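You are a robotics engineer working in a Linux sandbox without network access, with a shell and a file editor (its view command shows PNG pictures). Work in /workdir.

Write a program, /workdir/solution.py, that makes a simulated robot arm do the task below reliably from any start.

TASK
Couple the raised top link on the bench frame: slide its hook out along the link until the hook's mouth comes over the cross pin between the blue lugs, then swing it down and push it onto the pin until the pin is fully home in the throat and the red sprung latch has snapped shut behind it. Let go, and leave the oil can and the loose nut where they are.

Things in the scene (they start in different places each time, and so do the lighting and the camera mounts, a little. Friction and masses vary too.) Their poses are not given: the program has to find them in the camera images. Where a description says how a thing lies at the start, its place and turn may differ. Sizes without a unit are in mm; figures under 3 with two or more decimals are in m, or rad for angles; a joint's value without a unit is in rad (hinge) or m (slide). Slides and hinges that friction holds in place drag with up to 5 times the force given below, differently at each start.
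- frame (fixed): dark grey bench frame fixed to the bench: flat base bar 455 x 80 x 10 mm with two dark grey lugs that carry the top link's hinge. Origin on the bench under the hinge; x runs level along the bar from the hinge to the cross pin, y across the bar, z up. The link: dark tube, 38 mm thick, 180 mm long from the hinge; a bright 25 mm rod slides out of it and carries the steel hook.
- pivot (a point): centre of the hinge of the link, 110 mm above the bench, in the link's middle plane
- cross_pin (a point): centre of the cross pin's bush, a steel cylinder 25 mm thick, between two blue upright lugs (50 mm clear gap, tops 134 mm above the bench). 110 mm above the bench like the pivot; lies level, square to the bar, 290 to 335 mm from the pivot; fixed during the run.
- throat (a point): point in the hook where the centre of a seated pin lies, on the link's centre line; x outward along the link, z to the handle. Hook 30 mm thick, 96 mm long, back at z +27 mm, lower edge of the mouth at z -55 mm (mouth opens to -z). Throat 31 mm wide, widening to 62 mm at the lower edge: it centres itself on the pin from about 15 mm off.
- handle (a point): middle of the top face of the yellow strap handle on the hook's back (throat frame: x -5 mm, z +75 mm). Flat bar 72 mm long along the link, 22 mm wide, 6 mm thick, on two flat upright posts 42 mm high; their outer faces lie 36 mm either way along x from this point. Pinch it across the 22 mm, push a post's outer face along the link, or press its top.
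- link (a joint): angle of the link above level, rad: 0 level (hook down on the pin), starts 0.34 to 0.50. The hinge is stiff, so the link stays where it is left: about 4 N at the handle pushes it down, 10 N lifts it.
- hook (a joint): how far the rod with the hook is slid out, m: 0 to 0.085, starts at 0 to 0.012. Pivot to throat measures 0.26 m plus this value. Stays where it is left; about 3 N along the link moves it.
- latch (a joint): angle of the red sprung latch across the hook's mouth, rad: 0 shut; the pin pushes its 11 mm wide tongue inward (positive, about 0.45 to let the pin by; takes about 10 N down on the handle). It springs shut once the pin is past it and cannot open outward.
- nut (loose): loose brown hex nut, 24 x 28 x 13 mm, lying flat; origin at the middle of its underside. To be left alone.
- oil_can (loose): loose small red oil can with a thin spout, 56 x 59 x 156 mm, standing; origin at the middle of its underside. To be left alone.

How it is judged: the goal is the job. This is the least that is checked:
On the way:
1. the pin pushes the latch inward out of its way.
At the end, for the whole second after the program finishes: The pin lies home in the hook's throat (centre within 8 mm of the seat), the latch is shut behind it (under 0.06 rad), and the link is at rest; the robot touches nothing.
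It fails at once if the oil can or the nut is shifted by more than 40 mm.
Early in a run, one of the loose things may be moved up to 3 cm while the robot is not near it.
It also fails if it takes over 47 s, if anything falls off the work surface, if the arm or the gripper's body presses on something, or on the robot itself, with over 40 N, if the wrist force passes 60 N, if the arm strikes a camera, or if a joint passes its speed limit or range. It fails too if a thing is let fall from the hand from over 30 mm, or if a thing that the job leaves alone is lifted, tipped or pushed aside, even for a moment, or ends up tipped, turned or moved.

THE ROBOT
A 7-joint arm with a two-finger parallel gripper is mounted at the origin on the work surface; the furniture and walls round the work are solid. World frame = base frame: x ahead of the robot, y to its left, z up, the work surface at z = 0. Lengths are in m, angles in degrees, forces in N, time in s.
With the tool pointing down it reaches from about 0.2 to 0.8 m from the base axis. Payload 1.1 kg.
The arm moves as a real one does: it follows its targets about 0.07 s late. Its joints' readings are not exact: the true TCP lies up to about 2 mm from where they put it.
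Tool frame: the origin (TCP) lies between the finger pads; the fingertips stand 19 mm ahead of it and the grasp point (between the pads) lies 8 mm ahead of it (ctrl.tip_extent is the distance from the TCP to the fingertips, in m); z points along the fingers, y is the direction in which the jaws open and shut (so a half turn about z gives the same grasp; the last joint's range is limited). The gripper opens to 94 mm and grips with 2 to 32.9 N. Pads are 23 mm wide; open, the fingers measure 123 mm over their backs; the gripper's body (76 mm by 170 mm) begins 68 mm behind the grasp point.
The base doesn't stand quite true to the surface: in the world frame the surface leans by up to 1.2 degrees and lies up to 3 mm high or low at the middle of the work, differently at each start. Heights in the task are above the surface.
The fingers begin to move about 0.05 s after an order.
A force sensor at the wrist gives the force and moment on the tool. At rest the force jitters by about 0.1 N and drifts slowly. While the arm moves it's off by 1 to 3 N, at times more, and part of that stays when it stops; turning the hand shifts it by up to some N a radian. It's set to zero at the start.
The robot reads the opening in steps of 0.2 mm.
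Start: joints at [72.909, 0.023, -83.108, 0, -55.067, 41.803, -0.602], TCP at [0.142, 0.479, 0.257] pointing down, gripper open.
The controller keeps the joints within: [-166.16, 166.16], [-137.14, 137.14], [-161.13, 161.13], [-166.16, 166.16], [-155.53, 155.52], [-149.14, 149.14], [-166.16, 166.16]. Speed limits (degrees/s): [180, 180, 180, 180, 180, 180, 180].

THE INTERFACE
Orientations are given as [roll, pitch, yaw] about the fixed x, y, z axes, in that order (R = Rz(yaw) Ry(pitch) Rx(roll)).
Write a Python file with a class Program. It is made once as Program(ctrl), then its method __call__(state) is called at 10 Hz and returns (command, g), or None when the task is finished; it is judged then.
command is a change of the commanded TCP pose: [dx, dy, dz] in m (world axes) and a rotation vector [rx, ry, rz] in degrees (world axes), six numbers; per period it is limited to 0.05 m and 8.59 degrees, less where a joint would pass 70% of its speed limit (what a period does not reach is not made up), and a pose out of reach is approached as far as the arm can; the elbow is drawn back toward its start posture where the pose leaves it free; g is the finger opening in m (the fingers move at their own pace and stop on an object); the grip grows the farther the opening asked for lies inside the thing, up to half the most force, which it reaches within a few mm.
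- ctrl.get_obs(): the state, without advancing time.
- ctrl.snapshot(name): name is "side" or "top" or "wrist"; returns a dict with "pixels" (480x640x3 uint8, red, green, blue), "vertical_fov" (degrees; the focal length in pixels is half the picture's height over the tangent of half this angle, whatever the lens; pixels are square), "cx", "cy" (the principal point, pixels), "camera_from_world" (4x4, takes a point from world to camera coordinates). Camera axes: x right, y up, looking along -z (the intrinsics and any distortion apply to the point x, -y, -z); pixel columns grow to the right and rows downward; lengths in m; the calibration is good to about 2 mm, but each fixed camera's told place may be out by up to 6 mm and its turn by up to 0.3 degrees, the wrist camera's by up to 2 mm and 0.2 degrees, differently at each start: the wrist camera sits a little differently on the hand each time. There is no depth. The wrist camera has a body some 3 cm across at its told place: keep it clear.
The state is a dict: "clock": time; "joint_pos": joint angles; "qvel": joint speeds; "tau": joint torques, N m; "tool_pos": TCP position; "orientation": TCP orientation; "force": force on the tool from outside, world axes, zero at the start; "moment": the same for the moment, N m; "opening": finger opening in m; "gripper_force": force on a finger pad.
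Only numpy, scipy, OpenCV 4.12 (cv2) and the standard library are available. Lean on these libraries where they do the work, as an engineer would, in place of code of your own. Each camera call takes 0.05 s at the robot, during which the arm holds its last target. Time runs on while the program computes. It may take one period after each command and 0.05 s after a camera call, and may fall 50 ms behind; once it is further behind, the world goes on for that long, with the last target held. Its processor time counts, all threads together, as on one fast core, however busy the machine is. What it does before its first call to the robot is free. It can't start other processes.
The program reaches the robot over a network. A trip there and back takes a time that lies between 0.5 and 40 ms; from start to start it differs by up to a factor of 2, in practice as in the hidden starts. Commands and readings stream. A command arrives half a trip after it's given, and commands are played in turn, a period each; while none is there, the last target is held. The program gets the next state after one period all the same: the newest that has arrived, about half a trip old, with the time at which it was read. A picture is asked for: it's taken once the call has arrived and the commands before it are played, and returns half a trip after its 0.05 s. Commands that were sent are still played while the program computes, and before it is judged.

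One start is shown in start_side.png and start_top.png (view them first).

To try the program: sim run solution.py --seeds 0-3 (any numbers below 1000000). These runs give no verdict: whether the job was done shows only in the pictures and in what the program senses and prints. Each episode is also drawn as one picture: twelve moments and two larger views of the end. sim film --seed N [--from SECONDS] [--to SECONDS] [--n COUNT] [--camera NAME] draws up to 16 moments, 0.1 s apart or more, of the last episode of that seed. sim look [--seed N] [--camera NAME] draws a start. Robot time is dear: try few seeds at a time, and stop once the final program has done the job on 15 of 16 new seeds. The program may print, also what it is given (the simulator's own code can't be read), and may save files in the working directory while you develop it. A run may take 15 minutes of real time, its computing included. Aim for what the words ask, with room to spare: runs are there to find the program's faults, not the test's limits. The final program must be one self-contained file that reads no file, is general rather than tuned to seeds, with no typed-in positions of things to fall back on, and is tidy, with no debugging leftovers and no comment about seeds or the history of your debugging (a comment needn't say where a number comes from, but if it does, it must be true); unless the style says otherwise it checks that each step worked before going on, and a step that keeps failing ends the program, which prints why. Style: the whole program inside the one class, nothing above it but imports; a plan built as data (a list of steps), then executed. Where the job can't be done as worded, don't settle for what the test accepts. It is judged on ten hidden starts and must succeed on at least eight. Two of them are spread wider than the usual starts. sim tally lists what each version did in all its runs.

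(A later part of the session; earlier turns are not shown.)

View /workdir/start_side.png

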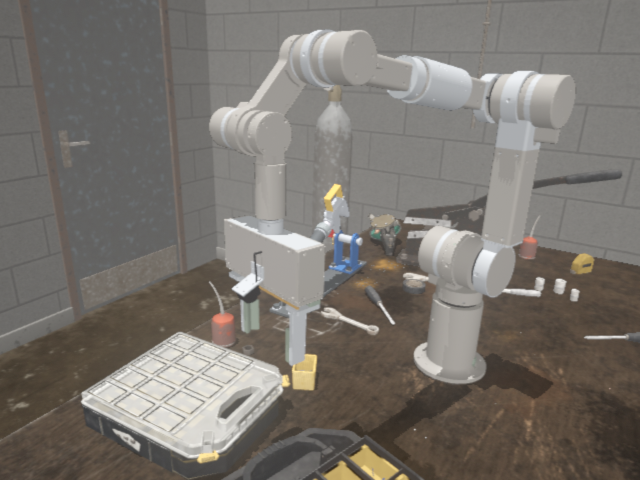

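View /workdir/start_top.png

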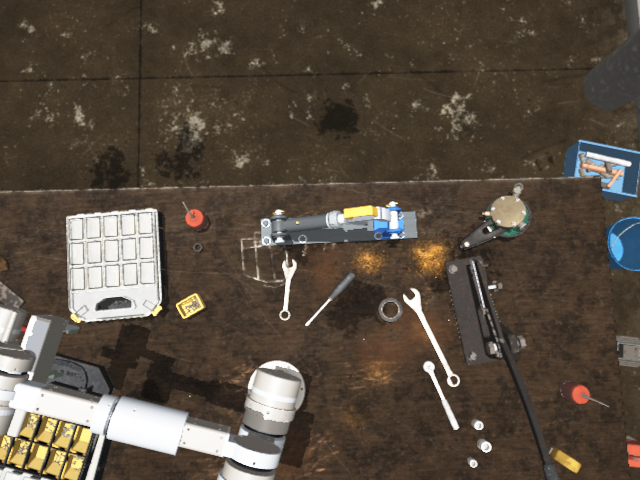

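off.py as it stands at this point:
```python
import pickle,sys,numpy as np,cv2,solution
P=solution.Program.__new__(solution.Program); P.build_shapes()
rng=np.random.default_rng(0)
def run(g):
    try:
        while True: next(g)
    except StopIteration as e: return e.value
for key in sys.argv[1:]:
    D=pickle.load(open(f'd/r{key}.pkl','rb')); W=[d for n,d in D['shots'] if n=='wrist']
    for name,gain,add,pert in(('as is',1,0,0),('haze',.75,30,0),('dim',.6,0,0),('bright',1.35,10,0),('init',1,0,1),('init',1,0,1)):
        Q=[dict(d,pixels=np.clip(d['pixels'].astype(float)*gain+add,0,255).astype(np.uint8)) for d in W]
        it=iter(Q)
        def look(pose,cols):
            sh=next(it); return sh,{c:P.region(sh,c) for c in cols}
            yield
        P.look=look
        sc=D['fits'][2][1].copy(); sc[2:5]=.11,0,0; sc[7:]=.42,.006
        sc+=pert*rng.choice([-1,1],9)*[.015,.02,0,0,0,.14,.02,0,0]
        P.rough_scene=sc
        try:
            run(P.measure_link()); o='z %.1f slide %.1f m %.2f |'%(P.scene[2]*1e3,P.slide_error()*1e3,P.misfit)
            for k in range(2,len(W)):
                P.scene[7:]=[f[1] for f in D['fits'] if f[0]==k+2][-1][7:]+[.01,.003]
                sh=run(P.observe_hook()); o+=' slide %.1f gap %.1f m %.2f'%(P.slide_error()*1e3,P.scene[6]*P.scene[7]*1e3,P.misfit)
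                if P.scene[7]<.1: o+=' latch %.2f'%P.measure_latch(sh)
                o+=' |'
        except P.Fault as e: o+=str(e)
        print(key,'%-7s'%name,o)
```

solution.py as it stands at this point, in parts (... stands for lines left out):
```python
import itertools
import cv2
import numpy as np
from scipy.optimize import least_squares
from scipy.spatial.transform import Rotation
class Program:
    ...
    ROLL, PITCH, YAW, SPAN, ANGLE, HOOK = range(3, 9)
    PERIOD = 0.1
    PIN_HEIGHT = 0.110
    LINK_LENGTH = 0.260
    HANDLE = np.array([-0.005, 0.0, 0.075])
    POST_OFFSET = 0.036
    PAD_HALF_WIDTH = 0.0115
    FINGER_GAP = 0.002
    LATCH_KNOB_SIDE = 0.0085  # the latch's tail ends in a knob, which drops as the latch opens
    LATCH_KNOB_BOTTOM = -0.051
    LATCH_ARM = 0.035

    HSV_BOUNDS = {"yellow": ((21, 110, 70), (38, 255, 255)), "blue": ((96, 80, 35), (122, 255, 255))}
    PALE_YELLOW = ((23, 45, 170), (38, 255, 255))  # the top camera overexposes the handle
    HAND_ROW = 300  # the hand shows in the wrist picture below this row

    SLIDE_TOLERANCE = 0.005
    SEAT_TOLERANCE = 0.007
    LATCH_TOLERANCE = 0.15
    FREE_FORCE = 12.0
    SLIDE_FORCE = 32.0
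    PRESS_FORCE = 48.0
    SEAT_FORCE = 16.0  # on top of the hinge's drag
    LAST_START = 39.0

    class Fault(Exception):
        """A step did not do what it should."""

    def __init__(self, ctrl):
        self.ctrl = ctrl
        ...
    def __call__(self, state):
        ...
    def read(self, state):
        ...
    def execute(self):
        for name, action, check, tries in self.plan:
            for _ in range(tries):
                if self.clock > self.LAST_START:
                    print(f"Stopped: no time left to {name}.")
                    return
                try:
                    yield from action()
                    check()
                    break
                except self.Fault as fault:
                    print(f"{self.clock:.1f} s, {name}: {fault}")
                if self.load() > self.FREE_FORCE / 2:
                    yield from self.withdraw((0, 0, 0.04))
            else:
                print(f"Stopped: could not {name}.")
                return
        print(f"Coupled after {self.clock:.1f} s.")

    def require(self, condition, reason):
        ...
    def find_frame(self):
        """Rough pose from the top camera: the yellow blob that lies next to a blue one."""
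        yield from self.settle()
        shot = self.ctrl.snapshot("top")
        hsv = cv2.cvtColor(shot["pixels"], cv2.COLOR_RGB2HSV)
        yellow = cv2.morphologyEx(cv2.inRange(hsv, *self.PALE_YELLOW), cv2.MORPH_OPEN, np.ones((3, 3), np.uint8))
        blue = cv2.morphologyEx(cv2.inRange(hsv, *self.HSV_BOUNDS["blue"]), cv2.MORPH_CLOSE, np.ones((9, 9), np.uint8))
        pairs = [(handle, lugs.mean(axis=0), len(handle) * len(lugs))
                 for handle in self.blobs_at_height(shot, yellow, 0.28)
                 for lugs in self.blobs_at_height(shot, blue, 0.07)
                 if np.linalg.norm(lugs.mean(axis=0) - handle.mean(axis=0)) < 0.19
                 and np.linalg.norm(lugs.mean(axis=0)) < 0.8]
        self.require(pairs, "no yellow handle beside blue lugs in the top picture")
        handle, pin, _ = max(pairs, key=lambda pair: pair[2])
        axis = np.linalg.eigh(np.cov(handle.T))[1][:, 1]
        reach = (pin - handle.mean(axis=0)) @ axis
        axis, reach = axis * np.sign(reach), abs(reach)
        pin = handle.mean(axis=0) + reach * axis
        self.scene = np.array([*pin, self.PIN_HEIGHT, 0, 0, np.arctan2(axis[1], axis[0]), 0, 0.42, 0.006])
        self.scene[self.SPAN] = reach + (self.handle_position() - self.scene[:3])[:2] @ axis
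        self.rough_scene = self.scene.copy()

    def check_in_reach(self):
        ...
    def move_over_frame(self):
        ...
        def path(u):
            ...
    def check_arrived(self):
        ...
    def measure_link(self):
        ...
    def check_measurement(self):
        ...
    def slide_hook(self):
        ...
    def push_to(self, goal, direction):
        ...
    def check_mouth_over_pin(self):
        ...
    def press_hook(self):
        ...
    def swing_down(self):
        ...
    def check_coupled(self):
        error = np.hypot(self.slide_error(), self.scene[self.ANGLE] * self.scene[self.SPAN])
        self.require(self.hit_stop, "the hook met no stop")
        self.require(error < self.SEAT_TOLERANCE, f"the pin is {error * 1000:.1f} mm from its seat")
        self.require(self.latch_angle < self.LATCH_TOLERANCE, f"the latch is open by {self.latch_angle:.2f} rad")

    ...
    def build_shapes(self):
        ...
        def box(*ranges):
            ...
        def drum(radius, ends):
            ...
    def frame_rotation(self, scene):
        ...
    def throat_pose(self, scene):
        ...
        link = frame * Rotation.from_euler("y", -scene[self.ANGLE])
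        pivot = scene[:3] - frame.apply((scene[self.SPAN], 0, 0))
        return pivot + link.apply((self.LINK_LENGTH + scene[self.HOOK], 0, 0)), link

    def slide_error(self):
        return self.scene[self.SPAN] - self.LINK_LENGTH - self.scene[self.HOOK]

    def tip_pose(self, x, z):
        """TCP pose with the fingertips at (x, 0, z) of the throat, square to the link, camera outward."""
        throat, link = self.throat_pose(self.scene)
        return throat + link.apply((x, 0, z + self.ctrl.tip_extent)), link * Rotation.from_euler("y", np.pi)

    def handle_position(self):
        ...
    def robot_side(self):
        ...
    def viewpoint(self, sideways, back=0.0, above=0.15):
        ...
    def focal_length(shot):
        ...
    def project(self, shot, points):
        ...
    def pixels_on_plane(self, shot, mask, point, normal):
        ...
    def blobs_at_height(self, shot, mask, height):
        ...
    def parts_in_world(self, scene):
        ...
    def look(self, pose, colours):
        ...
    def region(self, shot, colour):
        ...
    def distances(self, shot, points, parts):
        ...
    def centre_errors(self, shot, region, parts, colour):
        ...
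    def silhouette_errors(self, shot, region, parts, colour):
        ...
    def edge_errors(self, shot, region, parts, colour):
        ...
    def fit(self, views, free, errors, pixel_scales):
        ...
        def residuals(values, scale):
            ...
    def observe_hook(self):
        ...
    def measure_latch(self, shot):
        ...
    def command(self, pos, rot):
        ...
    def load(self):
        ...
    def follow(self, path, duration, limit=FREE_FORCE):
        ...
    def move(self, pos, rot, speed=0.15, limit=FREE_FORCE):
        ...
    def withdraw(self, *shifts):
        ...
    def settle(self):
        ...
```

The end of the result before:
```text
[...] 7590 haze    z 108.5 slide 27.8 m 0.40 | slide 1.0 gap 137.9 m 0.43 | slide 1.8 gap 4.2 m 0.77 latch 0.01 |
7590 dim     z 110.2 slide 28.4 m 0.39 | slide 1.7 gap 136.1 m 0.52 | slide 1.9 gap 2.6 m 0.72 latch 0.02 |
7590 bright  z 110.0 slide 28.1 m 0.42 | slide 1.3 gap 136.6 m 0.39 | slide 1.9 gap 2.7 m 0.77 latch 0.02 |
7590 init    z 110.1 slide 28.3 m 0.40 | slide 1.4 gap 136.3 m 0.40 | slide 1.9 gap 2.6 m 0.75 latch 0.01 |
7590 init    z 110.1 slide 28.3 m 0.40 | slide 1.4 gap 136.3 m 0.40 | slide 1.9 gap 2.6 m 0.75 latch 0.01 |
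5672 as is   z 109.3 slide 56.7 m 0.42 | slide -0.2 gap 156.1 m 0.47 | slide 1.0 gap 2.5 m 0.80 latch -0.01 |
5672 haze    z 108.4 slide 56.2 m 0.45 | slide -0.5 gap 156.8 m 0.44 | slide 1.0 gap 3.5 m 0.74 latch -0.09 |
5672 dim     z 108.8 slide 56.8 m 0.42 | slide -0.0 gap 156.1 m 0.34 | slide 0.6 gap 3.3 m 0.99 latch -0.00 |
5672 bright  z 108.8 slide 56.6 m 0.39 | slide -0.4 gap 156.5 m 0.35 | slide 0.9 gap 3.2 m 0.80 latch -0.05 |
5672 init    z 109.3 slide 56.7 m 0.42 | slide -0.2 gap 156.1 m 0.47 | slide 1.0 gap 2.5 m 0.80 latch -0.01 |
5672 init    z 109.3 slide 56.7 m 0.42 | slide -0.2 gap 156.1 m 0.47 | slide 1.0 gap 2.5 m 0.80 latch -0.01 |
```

```bash
cd /workdir; cat > mk.py <<'E'
import pickle,sys,numpy as np,cv2,solution
P=solution.Program.__new__(solution.Program); P.build_shapes()
for key in sys.argv[1:]:
    D=pickle.load(open(f'd/r{key}.pkl','rb'))
    for k,(n,sh) in enumerate(D['shots']):
        if n!='wrist': continue
        sc=[f[1] for f in D['fits'] if f[0]==max(k+1,3)][-1]
        m=np.zeros((480,640),np.uint8)
        for p in P.parts_in_world(sc)['yellow']: cv2.fillConvexPoly(m,cv2.convexHull(P.project(sh,p).round().astype(np.int32)),1)
        h=cv2.cvtColor(sh['pixels'],cv2.COLOR_RGB2HSV); K=lambda n:np.ones((n,n),np.uint8)
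        i=h[cv2.erode(m,K(5))>0]; o=h[(cv2.dilate(m,K(61))>0)&(cv2.dilate(m,K(9))==0)]; o=o[(o[:,0]>=20)&(o[:,0]<=38)&(o[:,2]>60)]
        print(key,k,'in',np.percentile(i,2,axis=0),'out',len(o),np.percentile(o,98,axis=0).round() if len(o) else '')
E
python3 mk.py 0011 7600 6651 7590 5672
```

```text
0011 1 in [ 24. 244. 229.] out 555 [ 30. 169. 255.]
0011 2 in [ 23. 243. 200.] out 1486 [ 30.   9. 249.]
0011 3 in [ 23. 240. 154.] out 2161 [ 30.   9. 247.]
0011 4 in [ 23. 238. 142.] out 1898 [ 30.   8. 247.]
0011 5 in [ 23.   237.   140.22] out 1924 [ 30.   9. 248.]
7600 1 in [ 26. 245. 245.] out 343 [ 36. 199. 245.]
7600 2 in [ 23. 242. 192.] out 363 [ 38.  96. 237.]
7600 3 in [ 23. 241. 176.] out 290 [ 32.  12. 239.]
7600 4 in [ 22.   222.66 160.  ] out 153 [ 30.  10. 226.]
7600 5 in [ 22. 218. 160.] out 179 [ 30.  37. 234.]
6651 1 in [ 22. 237. 138.] out 1815 [ 30.  22. 197.]
6651 2 in [ 22. 235. 118.] out 5139 [ 36.  92. 216.]
6651 3 in [ 22. 232. 109.] out 7446 [ 37.  81. 222.]
6651 4 in [ 22. 229.  97.] out 6141 [ 36.  72. 233.]
7590 1 in [ 23. 243. 208.] out 128 [ 38.  57. 137.]
7590 2 in [ 23. 239. 156.] out 660 [ 36. 109. 243.]
7590 3 in [ 23. 236. 129.] out 1587 [ 36. 107. 248.]
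7590 4 in [ 23. 236. 134.] out 355 [ 36.  24. 251.]
5672 1 in [ 22. 236. 136.] out 239 [ 38.  54. 166.]
5672 2 in [ 21. 196. 128.] out 3740 [ 38. 107. 184.]
5672 3 in [ 22. 202. 107.] out 7065 [ 38. 154. 217.]
5672 4 in [ 22.   199.04 105.  ] out 5705 [ 38. 169. 233.]
```

```bash
cd /workdir; python3 - <<'E'
s=open('solution.py').read()
def rep(a,b):
    global s
    assert s.count(a)==1,a
    s=s.replace(a,b)
rep("(21, 110, 70)","(21, 135, 55)")
rep('''print(f"Coupled after {self.clock:.1f} s.")''','''print(f"Coupled after {self.clock:.1f} s: pin {self.seat_error() * 1000:.1f} mm from its seat, "
              f"latch at {self.latch_angle:.2f} rad.")''')
rep("error = np.hypot(self.slide_error(), self.scene[self.ANGLE] * self.scene[self.SPAN])","error = self.seat_error()")
rep('''    def tip_pose''','''    def seat_error(self):
        return np.linalg.norm(self.throat_pose(self.scene)[0] - self.scene[:3])

    def tip_pose''')
rep("self.scene[self.SPAN] = reach + (self.handle_position() - self.scene[:3])[:2] @ axis","# With the span still zero, the model's pivot is at the pin.\n        self.scene[self.SPAN] = reach + (self.handle_position() - self.scene[:3])[:2] @ axis")
rep("    LAST_START = 39.0","    LAST_START = 39.0  # no step is begun after this time")
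open('solution.py','w').write(s)
E
python3 off.py 6651 5672; cat solution.py; awk 'length>120' solution.py
```

```text
6651 as is   z 107.1 slide 28.0 m 0.43 | slide -1.0 gap 132.4 m 0.37 | slide 0.6 gap 3.5 m 0.86 latch -0.04 |
6651 haze    z 106.6 slide 27.8 m 0.48 | slide -1.3 gap 132.8 m 0.54 | slide 0.5 gap 4.0 m 0.87 latch -0.05 |
6651 dim     z 107.1 slide 27.7 m 0.47 | slide -1.5 gap 132.2 m 0.34 | slide 0.3 gap 3.3 m 0.73 latch -0.01 |
6651 bright  z 106.5 slide 27.7 m 0.44 | slide -1.4 gap 133.1 m 0.38 | slide 0.5 gap 4.1 m 0.86 latch -0.03 |
6651 init    z 106.9 slide 27.8 m 0.43 | slide -1.3 gap 132.5 m 0.42 | slide 0.6 gap 3.7 m 0.85 latch -0.03 |
6651 init    z 107.1 slide 28.0 m 0.43 | slide -1.0 gap 132.4 m 0.37 | slide 0.6 gap 3.5 m 0.86 latch -0.04 |
5672 as is   z 109.3 slide 56.8 m 0.41 | slide -0.1 gap 156.1 m 0.48 | slide 1.0 gap 2.5 m 0.80 latch -0.01 |
5672 haze    z 108.4 slide 56.6 m 0.44 | slide -0.3 gap 156.7 m 0.39 | slide 0.6 gap 3.6 m 1.01 latch -0.08 |
5672 dim     z 108.9 slide 56.7 m 0.40 | slide -0.2 gap 156.4 m 0.50 | slide 1.1 gap 3.0 m 0.87 latch -0.01 |
5672 bright  z 108.8 slide 56.5 m 0.39 | slide -0.5 gap 156.6 m 0.37 | slide 1.0 gap 3.2 m 0.83 latch -0.05 |
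5672 init    z 109.3 slide 56.8 m 0.41 | slide -0.1 gap 156.1 m 0.48 | slide 1.0 gap 2.5 m 0.80 latch -0.01 |
5672 init    z 109.3 slide 56.8 m 0.41 | slide -0.1 gap 156.1 m 0.48 | slide 1.0 gap 2.5 m 0.80 latch -0.01 |
import itertools

import cv2
import numpy as np
from scipy.optimize import least_squares
from scipy.spatial.transform import Rotation


class Program:
    """Couples the top link: pushes the hook out by its handle post, then presses it onto the pin.

    The scene is one vector, fitted to the yellow and blue outlines in the pictures:
    pin position (3), frame roll, pitch, yaw, pivot-to-pin span, link angle, hook extension.
    Throat coordinates: x outward along the link, y across it, z toward the handle.
    """

    ROLL, PITCH, YAW, SPAN, ANGLE, HOOK = range(3, 9)
    PERIOD = 0.1

    PIN_HEIGHT = 0.110
    LINK_LENGTH = 0.260
    HANDLE = np.array([-0.005, 0.0, 0.075])
    POST_OFFSET = 0.036
    PAD_HALF_WIDTH = 0.0115
    FINGER_GAP = 0.002
    LATCH_KNOB_SIDE = 0.0085  # the latch's tail ends in a knob, which drops as the latch opens
    LATCH_KNOB_BOTTOM = -0.051
    LATCH_ARM = 0.035

    HSV_BOUNDS = {"yellow": ((21, 135, 55), (38, 255, 255)), "blue": ((96, 80, 35), (122, 255, 255))}
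    PALE_YELLOW = ((23, 45, 170), (38, 255, 255))  # the top camera overexposes the handle
    HAND_ROW = 300  # the hand shows in the wrist picture below this row

    SLIDE_TOLERANCE = 0.005
    SEAT_TOLERANCE = 0.007
    LATCH_TOLERANCE = 0.15
    FREE_FORCE = 12.0
    SLIDE_FORCE = 32.0
    PRESS_FORCE = 48.0
    SEAT_FORCE = 16.0  # on top of the hinge's drag
    LAST_START = 39.0  # no step is begun after this time

    class Fault(Exception):
        """A step did not do what it should."""

    def __init__(self, ctrl):
        self.ctrl = ctrl
        self.build_shapes()
        self.read(ctrl.get_obs())
        self.target_pos, self.target_rot = self.pos, self.rot
        self.force_zero = np.zeros(3)
        self.scene = self.rough_scene = None
        self.misfit = self.latch_angle = None
        self.hinge_drag = [0.0]
        self.hit_stop = False
        # Each step: name, action, check, tries.
        self.plan = [
            ("find the frame", self.find_frame, self.check_in_reach, 3),
            ("move over the frame", self.move_over_frame, self.check_arrived, 2),
            ("measure the link", self.measure_link, self.check_measurement, 2),
            ("slide the hook out", self.slide_hook, self.check_mouth_over_pin, 3),
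            ("press the hook home", self.press_hook, self.check_coupled, 3),
        ]
        self.commands = self.execute()

    def __call__(self, state):
        self.read(state)
        command = next(self.commands, None)
        return None if command is None else (command, self.FINGER_GAP)

    def read(self, state):
        self.clock = state["clock"]
        self.pos = np.array(state["tool_pos"])
        self.rot = Rotation.from_euler("xyz", state["orientation"], degrees=True)
        self.force = np.array(state["force"])
        self.joint_speed = np.abs(state["qvel"]).max()

    def execute(self):
        for name, action, check, tries in self.plan:
            for _ in range(tries):
                if self.clock > self.LAST_START:
                    print(f"Stopped: no time left to {name}.")
                    return
                try:
                    yield from action()
                    check()
                    break
                except self.Fault as fault:
                    print(f"{self.clock:.1f} s, {name}: {fault}")
                if self.load() > self.FREE_FORCE / 2:
                    yield from self.withdraw((0, 0, 0.04))
            else:
                print(f"Stopped: could not {name}.")
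                return
        print(f"Coupled after {self.clock:.1f} s: pin {self.seat_error() * 1000:.1f} mm from its seat, "
              f"latch at {self.latch_angle:.2f} rad.")

    def require(self, condition, reason):
        if not condition:
            raise self.Fault(reason)

    # Steps

    def find_frame(self):
        """Rough pose from the top camera: the yellow blob that lies next to a blue one."""
        yield from self.settle()
        shot = self.ctrl.snapshot("top")
        hsv = cv2.cvtColor(shot["pixels"], cv2.COLOR_RGB2HSV)
        yellow = cv2.morphologyEx(cv2.inRange(hsv, *self.PALE_YELLOW), cv2.MORPH_OPEN, np.ones((3, 3), np.uint8))
        blue = cv2.morphologyEx(cv2.inRange(hsv, *self.HSV_BOUNDS["blue"]), cv2.MORPH_CLOSE, np.ones((9, 9), np.uint8))
        pairs = [(handle, lugs.mean(axis=0), len(handle) * len(lugs))
                 for handle in self.blobs_at_height(shot, yellow, 0.28)
                 for lugs in self.blobs_at_height(shot, blue, 0.07)
                 if np.linalg.norm(lugs.mean(axis=0) - handle.mean(axis=0)) < 0.19
                 and np.linalg.norm(lugs.mean(axis=0)) < 0.8]
        self.require(pairs, "no yellow handle beside blue lugs in the top picture")
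        handle, pin, _ = max(pairs, key=lambda pair: pair[2])
        axis = np.linalg.eigh(np.cov(handle.T))[1][:, 1]
        reach = (pin - handle.mean(axis=0)) @ axis
        axis, reach = axis * np.sign(reach), abs(reach)
        pin = handle.mean(axis=0) + reach * axis
        self.scene = np.array([*pin, self.PIN_HEIGHT, 0, 0, np.arctan2(axis[1], axis[0]), 0, 0.42, 0.006])
        # With the span still zero, the model's pivot is at the pin.
        self.scene[self.SPAN] = reach + (self.handle_position() - self.scene[:3])[:2] @ axis
        self.rough_scene = self.scene.copy()

    def check_in_reach(self):
        radius = np.linalg.norm(self.viewpoint(0.0)[0][:2])
        self.require(0.25 < radius < 0.75, f"the handle is {radius:.2f} m from the base")

    def move_over_frame(self):
        """Rise above everything on the bench and swing round the base."""
        goal, goal_rot = self.viewpoint(0.0)
        start, start_rot = self.target_pos, self.target_rot
        azimuths = np.arctan2([start[1], goal[1]], [start[0], goal[0]])
        radii = np.hypot([start[0], goal[0]], [start[1], goal[1]])
        sweep = azimuths[1] - azimuths[0]
        twist = (Rotation.from_euler("z", -sweep) * goal_rot * start_rot.inv()).as_rotvec()

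        def path(u):
            azimuth, radius = azimuths[0] + u * sweep, np.interp(u, (0, 1), radii)
            height = goal[2] + (start[2] - goal[2]) * (1 - u) ** 4
            return (np.array([radius * np.cos(azimuth), radius * np.sin(azimuth), height]),
                    Rotation.from_euler("z", u * sweep) * Rotation.from_rotvec(u * twist) * start_rot)

        yield from self.follow(path, max(abs(sweep) / 0.55, np.linalg.norm(twist) / 0.7, 1.0))
        yield from self.settle()

    def check_arrived(self):
        miss = np.linalg.norm(self.pos - self.viewpoint(0.0)[0])
        self.require(miss < 0.02, f"the hand is {miss * 1000:.0f} mm from its viewpoint")

    def measure_link(self):
        """Fit the whole scene to wrist pictures from above and from the side."""
        self.scene, views = self.rough_scene.copy(), []
        for sideways in (0.0, 0.12):
            views.append((yield from self.look(self.viewpoint(sideways), ("yellow", "blue"))))
        self.fit(views, list(range(9)), self.centre_errors, (20.0,))
        self.fit(views, list(range(9)), self.silhouette_errors, (5.0,))
        self.fit(views, list(range(9)), self.edge_errors, (2.0, 0.7))

    def check_measurement(self):
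        span, angle, hook = self.scene[self.SPAN:]
        self.require(self.misfit < 1.2, f"the model misses the outlines by {self.misfit:.1f} px")
        self.require(0.26 < span < 0.355 and 0.2 < angle < 0.7 and -0.01 < hook < 0.035,
                     f"implausible span {span:.3f} m, angle {angle:.2f} rad or hook {hook:.3f} m")

    def slide_hook(self):
        """Push a post's outer face along the link until the throat is as far out as the pin."""
        travel = self.slide_error()
        side = np.sign(travel)
        touch = self.HANDLE[0] - side * (self.POST_OFFSET + self.PAD_HALF_WIDTH)
        clear = touch - side * 0.012
        low, high = self.HANDLE[2] - 0.022, self.HANDLE[2] + 0.025
        yield from self.move(*self.tip_pose(clear, high))
        yield from self.move(*self.tip_pose(clear, low), speed=0.08)
        yield from self.settle()
        goal, rot = self.tip_pose(touch + travel, low)
        yield from self.push_to(goal, rot.apply((-side, 0, 0)))
        yield from self.withdraw((-side * 0.008, 0, 0), (0, 0, high - low))
        self.scene[self.HOOK] += travel
        yield from self.observe_hook()

    def push_to(self, goal, direction):
        """Advance until the measured TCP is level with the goal; the arm gives under load."""
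        speed = 0.0
        while self.load() < self.SLIDE_FORCE and (self.target_pos - goal) @ direction < 0.04:
            remaining = (goal - self.pos) @ direction
            if remaining < 0.0003:
                return
            speed = min(speed + 0.01, 0.04, 0.004 + 1.6 * remaining)
            yield self.command(self.target_pos + direction * speed * self.PERIOD, self.target_rot)

    def check_mouth_over_pin(self):
        error = self.slide_error()
        self.require(abs(error) < self.SLIDE_TOLERANCE, f"the hook is {error * 1000:.1f} mm short of the pin")

    def press_hook(self):
        """Press the handle's top along the link's arc until the pin stops it."""
        yield from self.move(*self.tip_pose(self.HANDLE[0], self.HANDLE[2] + 0.025))
        yield from self.move(*self.tip_pose(self.HANDLE[0], self.HANDLE[2] + 0.006), speed=0.08)
        yield from self.settle()
        yield from self.swing_down()
        yield from self.withdraw((0, 0, 0.04))
        shot = yield from self.observe_hook()
        self.latch_angle = self.measure_latch(shot)

    def swing_down(self):
        """Lower the fingertips until the force rises; heights are arc lengths from throat to pin."""
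        span = self.scene[self.SPAN]
        ordered = self.scene[self.ANGLE] * span + 0.006
        self.hit_stop = False
        while not self.hit_stop and ordered > -0.03:
            self.scene[self.ANGLE] = max(ordered, 0) / span
            pos, rot = self.tip_pose(self.HANDLE[0], self.HANDLE[2] + min(ordered, 0))
            yield self.command(pos, rot)
            down = rot.apply((0, 0, 1))
            push = (self.force_zero - self.force) @ down
            height = ordered + (pos - self.pos) @ down
            self.scene[self.ANGLE] = height / span
            if height > 0.06:
                self.hinge_drag.append(push)
            extra = push - np.median(self.hinge_drag)
            self.hit_stop = push > self.PRESS_FORCE or (height < 0.008 and extra > self.SEAT_FORCE)
            speed = np.interp(height, (0.008, 0.03, 0.08), (0.009, 0.02, 0.05))
            ordered -= self.PERIOD * (speed if extra < self.SEAT_FORCE / 2 else 0.007)

    def check_coupled(self):
        error = self.seat_error()
        self.require(self.hit_stop, "the hook met no stop")
        self.require(error < self.SEAT_TOLERANCE, f"the pin is {error * 1000:.1f} mm from its seat")
        self.require(self.latch_angle < self.LATCH_TOLERANCE, f"the latch is open by {self.latch_angle:.2f} rad")

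    # Geometry

    def build_shapes(self):
        """Convex parts as point sets: the handle in throat coordinates, the rest about the pin."""
        def box(*ranges):
            return np.array(list(itertools.product(*ranges)))

        def drum(radius, ends):
            turn = np.linspace(0, 2 * np.pi, 20, endpoint=False)
            return np.array([(radius * np.cos(a), y, radius * np.sin(a)) for a in turn for y in ends])

        width, foot = (-0.0105, 0.0105), -0.0905
        self.handle_parts = [self.HANDLE + box((-0.0355, 0.0355), width, (-0.0055, -0.0005))]
        self.blue_parts = [box((-0.043, 0.043), (-0.039, 0.039), (-0.1, foot))]
        self.steel_parts = [drum(0.0125, (-0.025, 0.025))]
        for side in (-1, 1):
            self.handle_parts.append(self.HANDLE + box((side * 0.0305, side * 0.0355), width, (-0.045, -0.0005)))
            faces = (side * 0.025, side * 0.033)
            lug = np.vstack([drum(0.024, faces), box((-0.0223, 0.0223), faces, (foot,))])
            self.blue_parts += [lug, drum(0.0178, (side * 0.033, side * 0.037))]
            washer = drum(0.0107, (foot, foot + 0.002))[:, [0, 2, 1]]
            self.steel_parts += [washer + (x, side * 0.029, 0) for x in (-0.033, 0.033)]

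    def frame_rotation(self, scene):
        return Rotation.from_euler("xyz", scene[self.ROLL:self.SPAN])

    def throat_pose(self, scene):
        frame = self.frame_rotation(scene)
        link = frame * Rotation.from_euler("y", -scene[self.ANGLE])
        pivot = scene[:3] - frame.apply((scene[self.SPAN], 0, 0))
        return pivot + link.apply((self.LINK_LENGTH + scene[self.HOOK], 0, 0)), link

    def slide_error(self):
        return self.scene[self.SPAN] - self.LINK_LENGTH - self.scene[self.HOOK]

    def seat_error(self):
        return np.linalg.norm(self.throat_pose(self.scene)[0] - self.scene[:3])

    def tip_pose(self, x, z):
        """TCP pose with the fingertips at (x, 0, z) of the throat, square to the link, camera outward."""
        throat, link = self.throat_pose(self.scene)
        return throat + link.apply((x, 0, z + self.ctrl.tip_extent)), link * Rotation.from_euler("y", np.pi)

    def handle_position(self):
        throat, link = self.throat_pose(self.scene)
        return throat + link.apply(self.HANDLE)

    def robot_side(self):
        """+1 or -1: the side of the link's middle plane on which the base stands."""
        return -np.sign(self.frame_rotation(self.scene).apply((0, 1, 0)) @ self.scene[:3])

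    def viewpoint(self, sideways, back=0.0, above=0.15):
        """Upright TCP pose over the handle, moved toward the robot's side and back toward the hinge."""
        heading = Rotation.from_euler("z", self.scene[self.YAW])
        offset = heading.apply((-back, self.robot_side() * sideways, above))
        return self.handle_position() + offset, heading * Rotation.from_euler("y", np.pi)

    # Vision

    @staticmethod
    def focal_length(shot):
        return shot["pixels"].shape[0] / 2 / np.tan(np.radians(shot["vertical_fov"]) / 2)

    def project(self, shot, points):
        transform = np.asarray(shot["camera_from_world"])
        local = points @ transform[:3, :3].T + transform[:3, 3]
        return (shot["cx"], shot["cy"]) + self.focal_length(shot) * local[:, :2] * (-1, 1) / local[:, 2:]

    def pixels_on_plane(self, shot, mask, point, normal):
        """World points where the rays of the mask's pixels meet a plane."""
        camera = np.linalg.inv(shot["camera_from_world"])
        rows, columns = np.nonzero(mask)
        depths = np.full(len(rows), -self.focal_length(shot))
        rays = np.column_stack([columns - shot["cx"], shot["cy"] - rows, depths]) @ camera[:3, :3].T
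        return camera[:3, 3] + rays * ((point - camera[:3, 3]) @ normal / (rays @ normal))[:, None]

    def blobs_at_height(self, shot, mask, height):
        """World xy of the pixels of each sizeable blob, taken to lie at the given height."""
        count, labels, stats, _ = cv2.connectedComponentsWithStats(mask)
        return [self.pixels_on_plane(shot, labels == label, (0, 0, height), (0, 0, 1))[:, :2]
                for label in range(1, count) if stats[label, cv2.CC_STAT_AREA] > 60]

    def parts_in_world(self, scene):
        throat, link = self.throat_pose(scene)
        link, frame = link.as_matrix().T, self.frame_rotation(scene).as_matrix().T
        return {"yellow": [throat + part @ link for part in self.handle_parts],
                "blue": [scene[:3] + part @ frame for part in self.blue_parts],
                "steel": [scene[:3] + part @ frame for part in self.steel_parts]}

    def look(self, pose, colours):
        """Take a wrist picture from a TCP pose; returns it with its region of each colour."""
        yield from self.move(*pose)
        yield from self.settle()
        shot = self.ctrl.snapshot("wrist")
        return shot, {colour: self.region(shot, colour) for colour in colours}

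    def region(self, shot, colour):
        """Centre and outline points of the colour's blob near where the scene puts it."""
        hsv = cv2.cvtColor(shot["pixels"][:self.HAND_ROW], cv2.COLOR_RGB2HSV)
        mask = cv2.inRange(hsv, *self.HSV_BOUNDS[colour])
        expected = self.project(shot, np.vstack(self.parts_in_world(self.scene)[colour]))
        x, y, w, h = cv2.boundingRect(expected.astype(np.float32))
        window = cv2.rectangle(np.zeros_like(mask), (x - 60, y - 60), (x + w + 60, y + h + 60), 255, cv2.FILLED)
        mask = cv2.morphologyEx(mask & window, cv2.MORPH_OPEN, np.ones((3, 3), np.uint8))
        count, labels, stats, _ = cv2.connectedComponentsWithStats(mask)
        areas = stats[1:, cv2.CC_STAT_AREA]
        self.require(count > 1 and areas.max() > 300, f"nothing {colour} where expected in the wrist picture")
        share = 1.0 if colour == "yellow" else 0.1  # the hook can split the blue in two
        blob = np.isin(labels, 1 + np.flatnonzero(areas >= share * areas.max()))
        outline = np.vstack([np.argwhere(blob[:, 1:] != blob[:, :-1]) + (0, 0.5),
                             np.argwhere(blob[1:] != blob[:-1]) + (0.5, 0)])
        return np.argwhere(blob).mean(axis=0)[::-1], outline[::3, ::-1]

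    def distances(self, shot, points, parts):
        """Signed pixel distance from each point to each convex part's outline."""
        rows = []
        for part in parts:
            pixels = self.project(shot, part)
            hull = pixels[cv2.convexHull(pixels.astype(np.float32), returnPoints=False)[:, 0]]
            normals = (np.roll(hull, -1, axis=0) - hull)[:, ::-1] * (1, -1)
            normals /= np.linalg.norm(normals, axis=1, keepdims=True)
            rows.append((points @ normals.T - (hull * normals).sum(axis=1)).max(axis=1))
        return np.array(rows)

    def centre_errors(self, shot, region, parts, colour):
        return self.project(shot, np.mean([part.mean(axis=0) for part in parts[colour]], axis=0)[None])[0] - region[0]

    def silhouette_errors(self, shot, region, parts, colour):
        return self.distances(shot, region[1], parts[colour]).min(axis=0)

    def edge_errors(self, shot, region, parts, colour):
        """As the silhouette, but blue may also end at the bush, a washer or the other lug."""
        if colour == "yellow":
            return self.silhouette_errors(shot, region, parts, colour)
        distances = self.distances(shot, region[1], parts["blue"] + parts["steel"])
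        return np.take_along_axis(distances, np.abs(distances).argmin(axis=0)[None], axis=0)[0]

    def fit(self, views, free, errors, pixel_scales):
        """Adjust the free scene entries to the views, holding the poorly seen ones near their stated values."""
        held = [2, self.ROLL, self.PITCH, self.HOOK]
        stated, spread = np.array([self.PIN_HEIGHT, 0, 0, 0.006]), np.array([0.004, 0.004, 0.004, 0.002])
        weights = 1 / spread if self.SPAN in free else np.zeros(len(held))

        def residuals(values, scale):
            scene = self.scene.copy()
            scene[free] = values
            parts = self.parts_in_world(scene)
            pixels = np.concatenate([errors(shot, region, parts, colour)
                                     for shot, regions in views for colour, region in regions.items()])
            self.misfit = np.median(np.abs(pixels))
            softened = pixels / np.sqrt(1 + (pixels / scale) ** 2 / 4)
            return np.concatenate([softened, (scene[held] - stated) * weights])

        for scale in pixel_scales:
            self.scene[free] = least_squares(residuals, self.scene[free], args=(scale,), x_scale=0.01,
                                             ftol=1e-3, max_nfev=15).x

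    def observe_hook(self):
        """Update the link angle and hook extension from a picture of the handle; returns the picture."""
        view = yield from self.look(self.viewpoint(0.12, back=0.06, above=0.12), ("yellow",))
        expected = self.scene.copy()
        self.fit([view], [self.ANGLE, self.HOOK], self.silhouette_errors, (20.0, 3.0, 0.7))
        if self.misfit > 1.5:
            self.scene = expected
            raise self.Fault(f"the model misses the handle by {self.misfit:.1f} px")
        return view[0]

    def measure_latch(self, shot):
        """Latch angle, from how low the red knob behind the hook hangs."""
        hue, saturation, value = cv2.split(cv2.cvtColor(shot["pixels"][:self.HAND_ROW], cv2.COLOR_RGB2HSV))
        red = ((hue < 5) | (hue > 172)) & (saturation > 90) & (value > 50)
        throat, link = self.throat_pose(self.scene)
        face = throat + link.apply((0, self.robot_side() * self.LATCH_KNOB_SIDE, 0))
        points = self.pixels_on_plane(shot, red, face, link.apply((0, 1, 0)))
        x, _, z = link.inv().apply(points - throat).T
        knob = z[(x > -0.085) & (x < -0.055) & (z > -0.09) & (z < -0.02)]
        self.require(len(knob) >= 5, "the latch's knob is not in sight")
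        return (self.LATCH_KNOB_BOTTOM - np.sort(knob)[:3].mean()) / self.LATCH_ARM

    # Motion

    def command(self, pos, rot):
        change = np.concatenate([pos - self.target_pos, (rot * self.target_rot.inv()).as_rotvec(degrees=True)])
        self.target_pos, self.target_rot = pos, rot
        return change

    def load(self):
        return np.linalg.norm(self.force - self.force_zero)

    def follow(self, path, duration, limit=FREE_FORCE):
        """Run along path(0..1) with a soft start and stop; gives up if the force passes the limit."""
        for u in np.linspace(0, 1, int(np.ceil(duration / self.PERIOD)) + 3)[1:]:
            yield self.command(*path(u * u * (3 - 2 * u)))
            self.require(self.load() < limit, f"met a force of {self.load():.0f} N")

    def move(self, pos, rot, speed=0.15, limit=FREE_FORCE):
        start, start_rot = self.target_pos, self.target_rot
        turn = (rot * start_rot.inv()).as_rotvec()
        duration = max(np.linalg.norm(pos - start) / speed, np.linalg.norm(turn) / 0.45)
        yield from self.follow(lambda u: (start + u * (pos - start), Rotation.from_rotvec(u * turn) * start_rot),
                               duration, limit)

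    def withdraw(self, *shifts):
        """Back off from a contact by shifts along the throat's axes."""
        link = self.target_rot * Rotation.from_euler("y", np.pi)
        for waypoint in self.pos + link.apply(np.cumsum(shifts, axis=0)):
            yield from self.move(waypoint, self.target_rot, speed=0.06, limit=np.inf)

    def settle(self):
        """Wait for the free arm to stop, and take its force, and its pose if that is off, as the reference."""
        for waited in range(10):
            yield np.zeros(6)
            if waited >= 2 and self.joint_speed < 0.6:
                break
        self.force_zero = self.force
        if np.linalg.norm(self.pos - self.target_pos) > 0.004:
            self.target_pos, self.target_rot = self.pos, self.rot
```

```bash
cd /workdir; python3 - <<'E'
s=open('solution.py').read()
s=s.replace("side = np.sign(travel)","side = 1.0 if travel >= 0 else -1.0")
open('solution.py','w').write(s)
E
sim run solution.py --seeds 100-105
```

```text
seed 100: ran (27.07 s, 0.25 s of it while the program computed)
  peaks (forces smoothed over 0.04 s; joint_speed as a share of its limit): {'wrist_N': 21.38, 'joint_speed': 0.24}
  printed:
    Coupled after 25.7 s: pin 4.1 mm from its seat, latch at -0.03 rad.
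seed 101: ran (25.26 s, 0.15 s of it while the program computed)
  peaks (forces smoothed over 0.04 s; joint_speed as a share of its limit): {'wrist_N': 23.95, 'joint_speed': 0.24}
  printed:
    Coupled after 23.9 s: pin 3.2 mm from its seat, latch at -0.01 rad.
seed 102: ran (25.31 s, 0.19 s of it while the program computed)
  peaks (forces smoothed over 0.04 s; joint_speed as a share of its limit): {'wrist_N': 19.54, 'joint_speed': 0.24}
  printed:
    Coupled after 23.9 s: pin 3.4 mm from its seat, latch at 0.00 rad.
seed 103: ran (27.12 s, 0.21 s of it while the program computed)
  peaks (forces smoothed over 0.04 s; joint_speed as a share of its limit): {'wrist_N': 18.94, 'joint_speed': 0.24}
  printed:
    Coupled after 25.8 s: pin 3.9 mm from its seat, latch at -0.05 rad.
seed 104: ran (26.08 s, 0.17 s of it while the program computed)
  peaks (forces smoothed over 0.04 s; joint_speed as a share of its limit): {'wrist_N': 20.88, 'joint_speed': 0.24}
  printed:
    Coupled after 24.7 s: pin 4.2 mm from its seat, latch at 0.01 rad.
seed 105: ran (25.59 s, 0.18 s of it while the program computed)
  peaks (forces smoothed over 0.04 s; joint_speed as a share of its limit): {'wrist_N': 23.61, 'joint_speed': 0.24}
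  printed:
    Coupled after 24.2 s: pin 3.7 mm from its seat, latch at 0.03 rad.
seed 100 drawn, picture: /workdir/pics/film_16_100.png
seed 101 drawn, picture: /workdir/pics/film_16_101.png
seed 102 drawn, picture: /workdir/pics/film_16_102.png
seed 103 drawn, picture: /workdir/pics/film_16_103.png
seed 104 drawn, picture: /workdir/pics/film_16_104.png
seed 105 drawn, picture: /workdir/pics/film_16_105.png
6 run
```

View /workdir/pics/film_16_104.png

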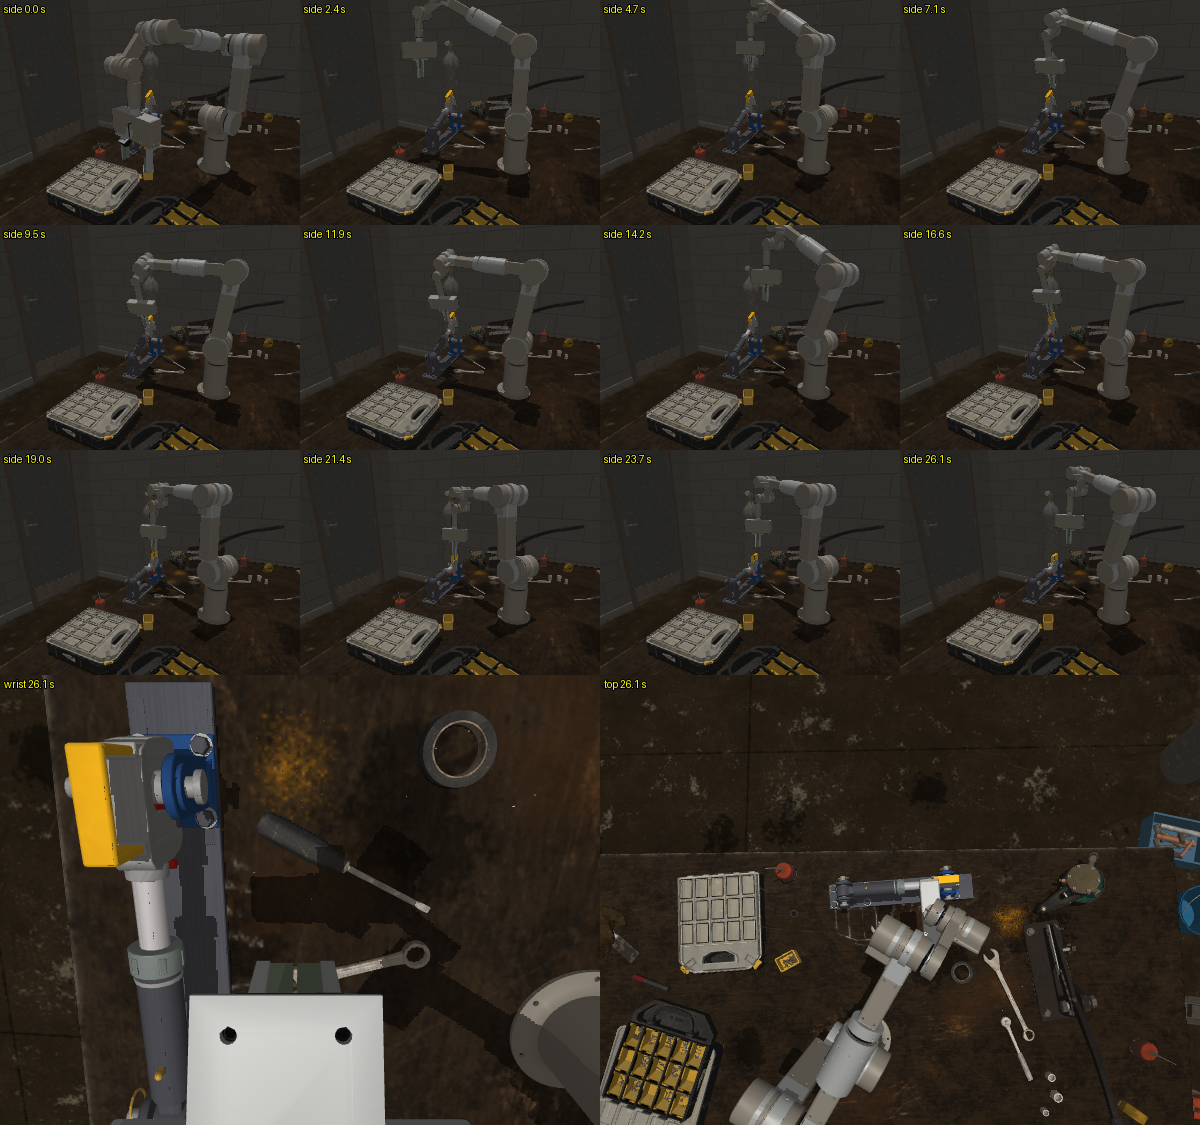

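```bash
cd /workdir; sim run solution.py --seeds 106-115 | grep -v drawn; sim tally; ls pics | grep film_
```

```text
seed 106: ran (26.06 s, 0.17 s of it while the program computed)
  peaks (forces smoothed over 0.04 s; joint_speed as a share of its limit): {'wrist_N': 20.76, 'joint_speed': 0.24}
  printed:
    Coupled after 24.7 s: pin 2.5 mm from its seat, latch at -0.02 rad.
seed 107: ran (27.23 s, 0.22 s of it while the program computed)
  peaks (forces smoothed over 0.04 s; joint_speed as a share of its limit): {'wrist_N': 24.35, 'joint_speed': 0.24}
  printed:
    Coupled after 25.9 s: pin 2.2 mm from its seat, latch at 0.00 rad.
seed 108: ran (26.19 s, 0.17 s of it while the program computed)
  peaks (forces smoothed over 0.04 s; joint_speed as a share of its limit): {'wrist_N': 27.53, 'joint_speed': 0.25}
  printed:
    Coupled after 24.8 s: pin 5.3 mm from its seat, latch at -0.04 rad.
seed 109: ran (27.59 s, 0.28 s of it while the program computed)
  peaks (forces smoothed over 0.04 s; joint_speed as a share of its limit): {'wrist_N': 25.27, 'joint_speed': 0.24}
  printed:
    Coupled after 26.2 s: pin 3.9 mm from its seat, latch at 0.03 rad.
seed 110: ran (26.01 s, 0.19 s of it while the program computed)
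  peaks (forces smoothed over 0.04 s; joint_speed as a share of its limit): {'wrist_N': 21.14, 'joint_speed': 0.24}
  printed:
    Coupled after 24.6 s: pin 3.7 mm from its seat, latch at -0.00 rad.
seed 111: ran (27.95 s, 0.22 s of it while the program computed)
  peaks (forces smoothed over 0.04 s; joint_speed as a share of its limit): {'wrist_N': 24.35, 'joint_speed': 0.24}
  printed:
    Coupled after 26.6 s: pin 2.9 mm from its seat, latch at 0.02 rad.
seed 112: ran (24.91 s, 0.22 s of it while the program computed)
  peaks (forces smoothed over 0.04 s; joint_speed as a share of its limit): {'wrist_N': 22.4, 'joint_speed': 0.24}
  printed:
    Coupled after 23.6 s: pin 2.5 mm from its seat, latch at 0.02 rad.
seed 113: ran (26.7 s, 0.47 s of it while the program computed)
  peaks (forces smoothed over 0.04 s; joint_speed as a share of its limit): {'wrist_N': 23.94, 'joint_speed': 0.24}
  printed:
    Coupled after 25.3 s: pin 2.8 mm from its seat, latch at 0.03 rad.
seed 114: ran (27.52 s, 0.2 s of it while the program computed)
  peaks (forces smoothed over 0.04 s; joint_speed as a share of its limit): {'wrist_N': 22.5, 'joint_speed': 0.24}
  printed:
    Coupled after 26.2 s: pin 4.2 mm from its seat, latch at -0.01 rad.
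seed 115: ran (24.69 s, 0.17 s of it while the program computed)
  peaks (forces smoothed over 0.04 s; joint_speed as a share of its limit): {'wrist_N': 21.8, 'joint_speed': 0.24}
  printed:
    Coupled after 23.3 s: pin 3.0 mm from its seat, latch at 0.00 rad.
10 run
version 1, p0.py: 1 runs, on seeds 0; peak wrist force 0 N, highest fall 0 mm, largest shift of a thing to be left alone 0 mm
version 2, p1.py: 1 runs, on seeds 0; peak wrist force 39 N, highest fall 0 mm, largest shift of a thing to be left alone 0 mm
version 3, p1.py: 1 runs, on seeds 0; peak wrist force 1 N, highest fall 0 mm, largest shift of a thing to be left alone 0 mm
version 4, dev.py: 1 runs, on seeds 0; peak wrist force 13 N, highest fall 0 mm, largest shift of a thing to be left alone 0 mm
version 5, dev.py: 1 runs, on seeds 0; peak wrist force 27 N, highest fall 0 mm, largest shift of a thing to be left alone 0 mm
version 6, dev2.py: 1 runs, on seeds 11; peak wrist force 21 N, highest fall 0 mm, largest shift of a thing to be left alone 0 mm
version 7, dev2.py: 1 runs, on seeds 14; peak wrist force 22 N, highest fall 0 mm, largest shift of a thing to be left alone 0 mm
version 8, dev.py: 3 runs, on seeds 17,25,36; peak wrist force 23 N, highest fall 0 mm, largest shift of a thing to be left alone 0 mm
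version 9, solution.py as it stands: 16 runs, on seeds 100-115; peak wrist force 28 N, highest fall 0 mm, largest shift of a thing to be left alone 0 mm
film_10_17.png
film_10_25.png
film_10_36.png
film_16_100.png
film_16_101.png
film_16_102.png
film_16_103.png
film_16_104.png
film_16_105.png
film_26_106.png
film_26_107.png
film_26_108.png
film_26_109.png
film_26_110.png
film_26_111.png
film_26_112.png
film_26_113.png
film_26_114.png
film_26_115.png
film_2_0.png
film_3_0.png
film_4_0.png
film_5_0.png
film_6_11.png
film_7_14.png
```

```bash
cd /workdir; python3 -c "
import cv2,glob,numpy as np
F=sorted(glob.glob('pics/film_16_*')+glob.glob('pics/film_26_*'))
T=[cv2.resize(cv2.convertScaleAbs(cv2.imread(f)[705:925,20:260],alpha=1.5),None,fx=1.5,fy=1.5) for f in F]
cv2.imwrite('m.png',np.vstack([np.hstack(T[i:i+4]) for i in range(0,16,4)]))"
```

View /workdir/m.png

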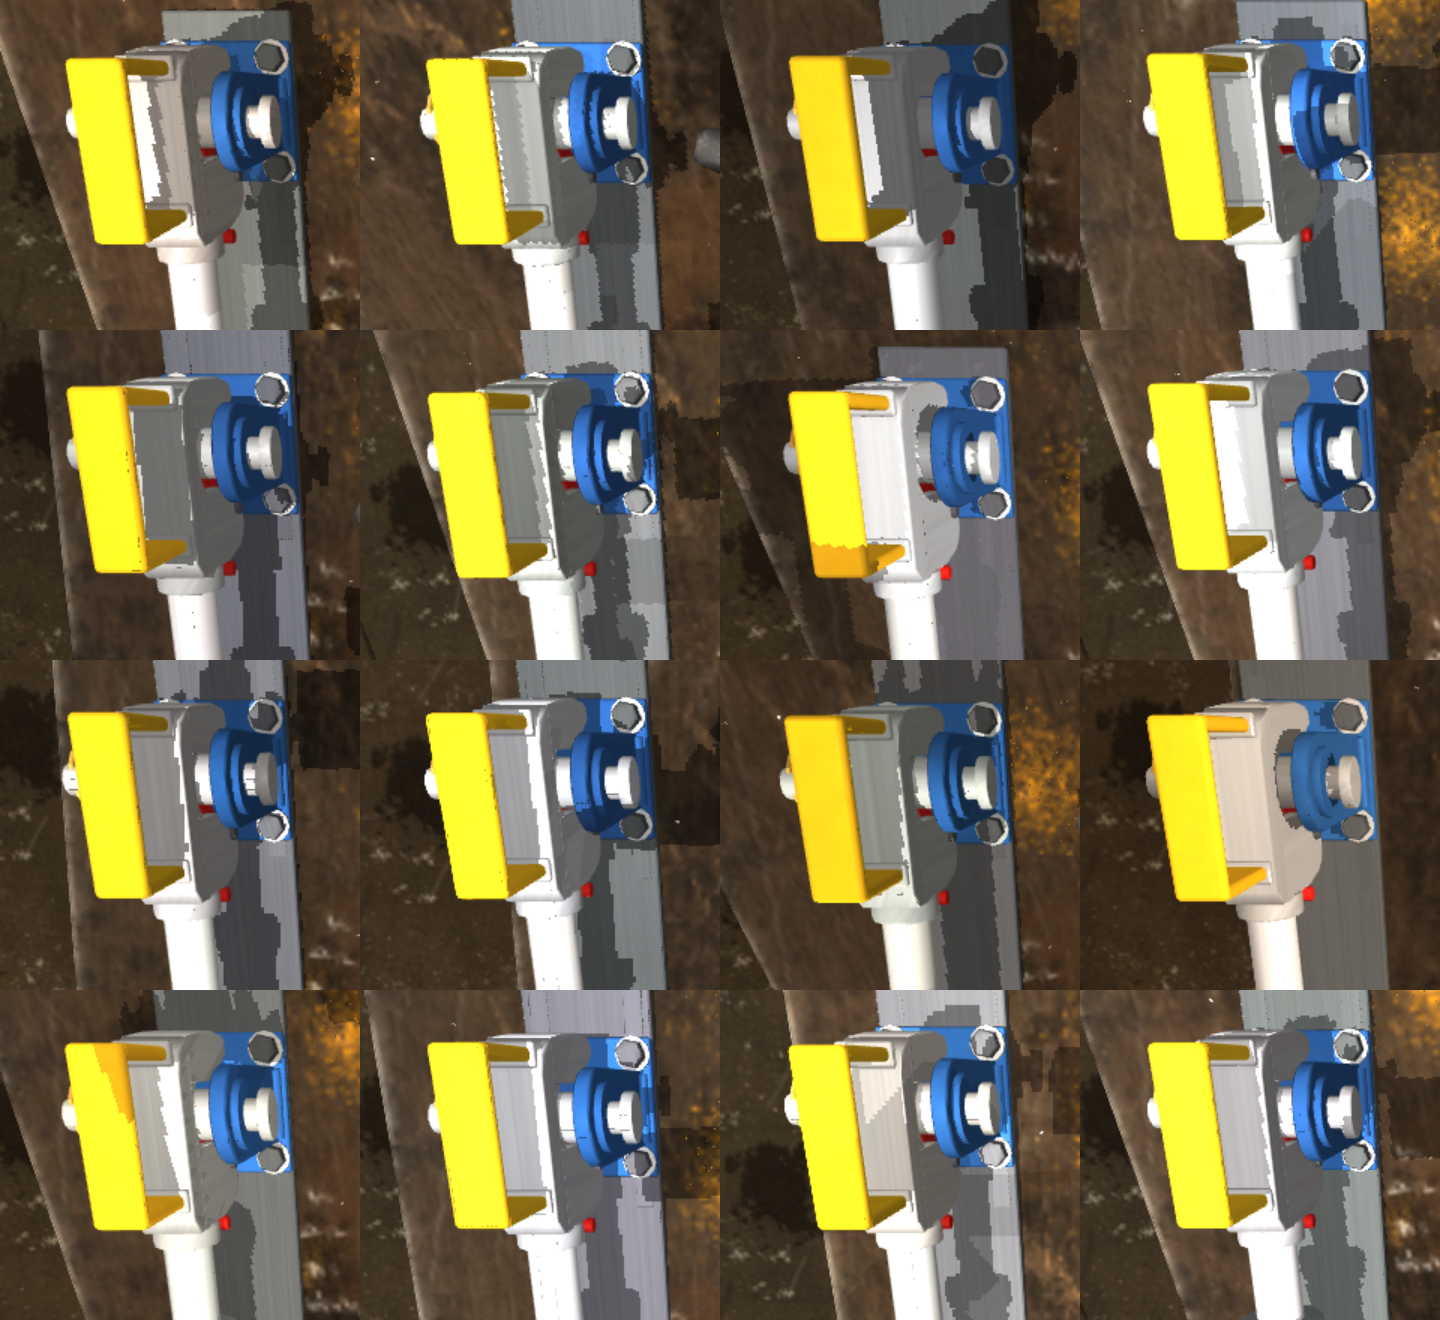

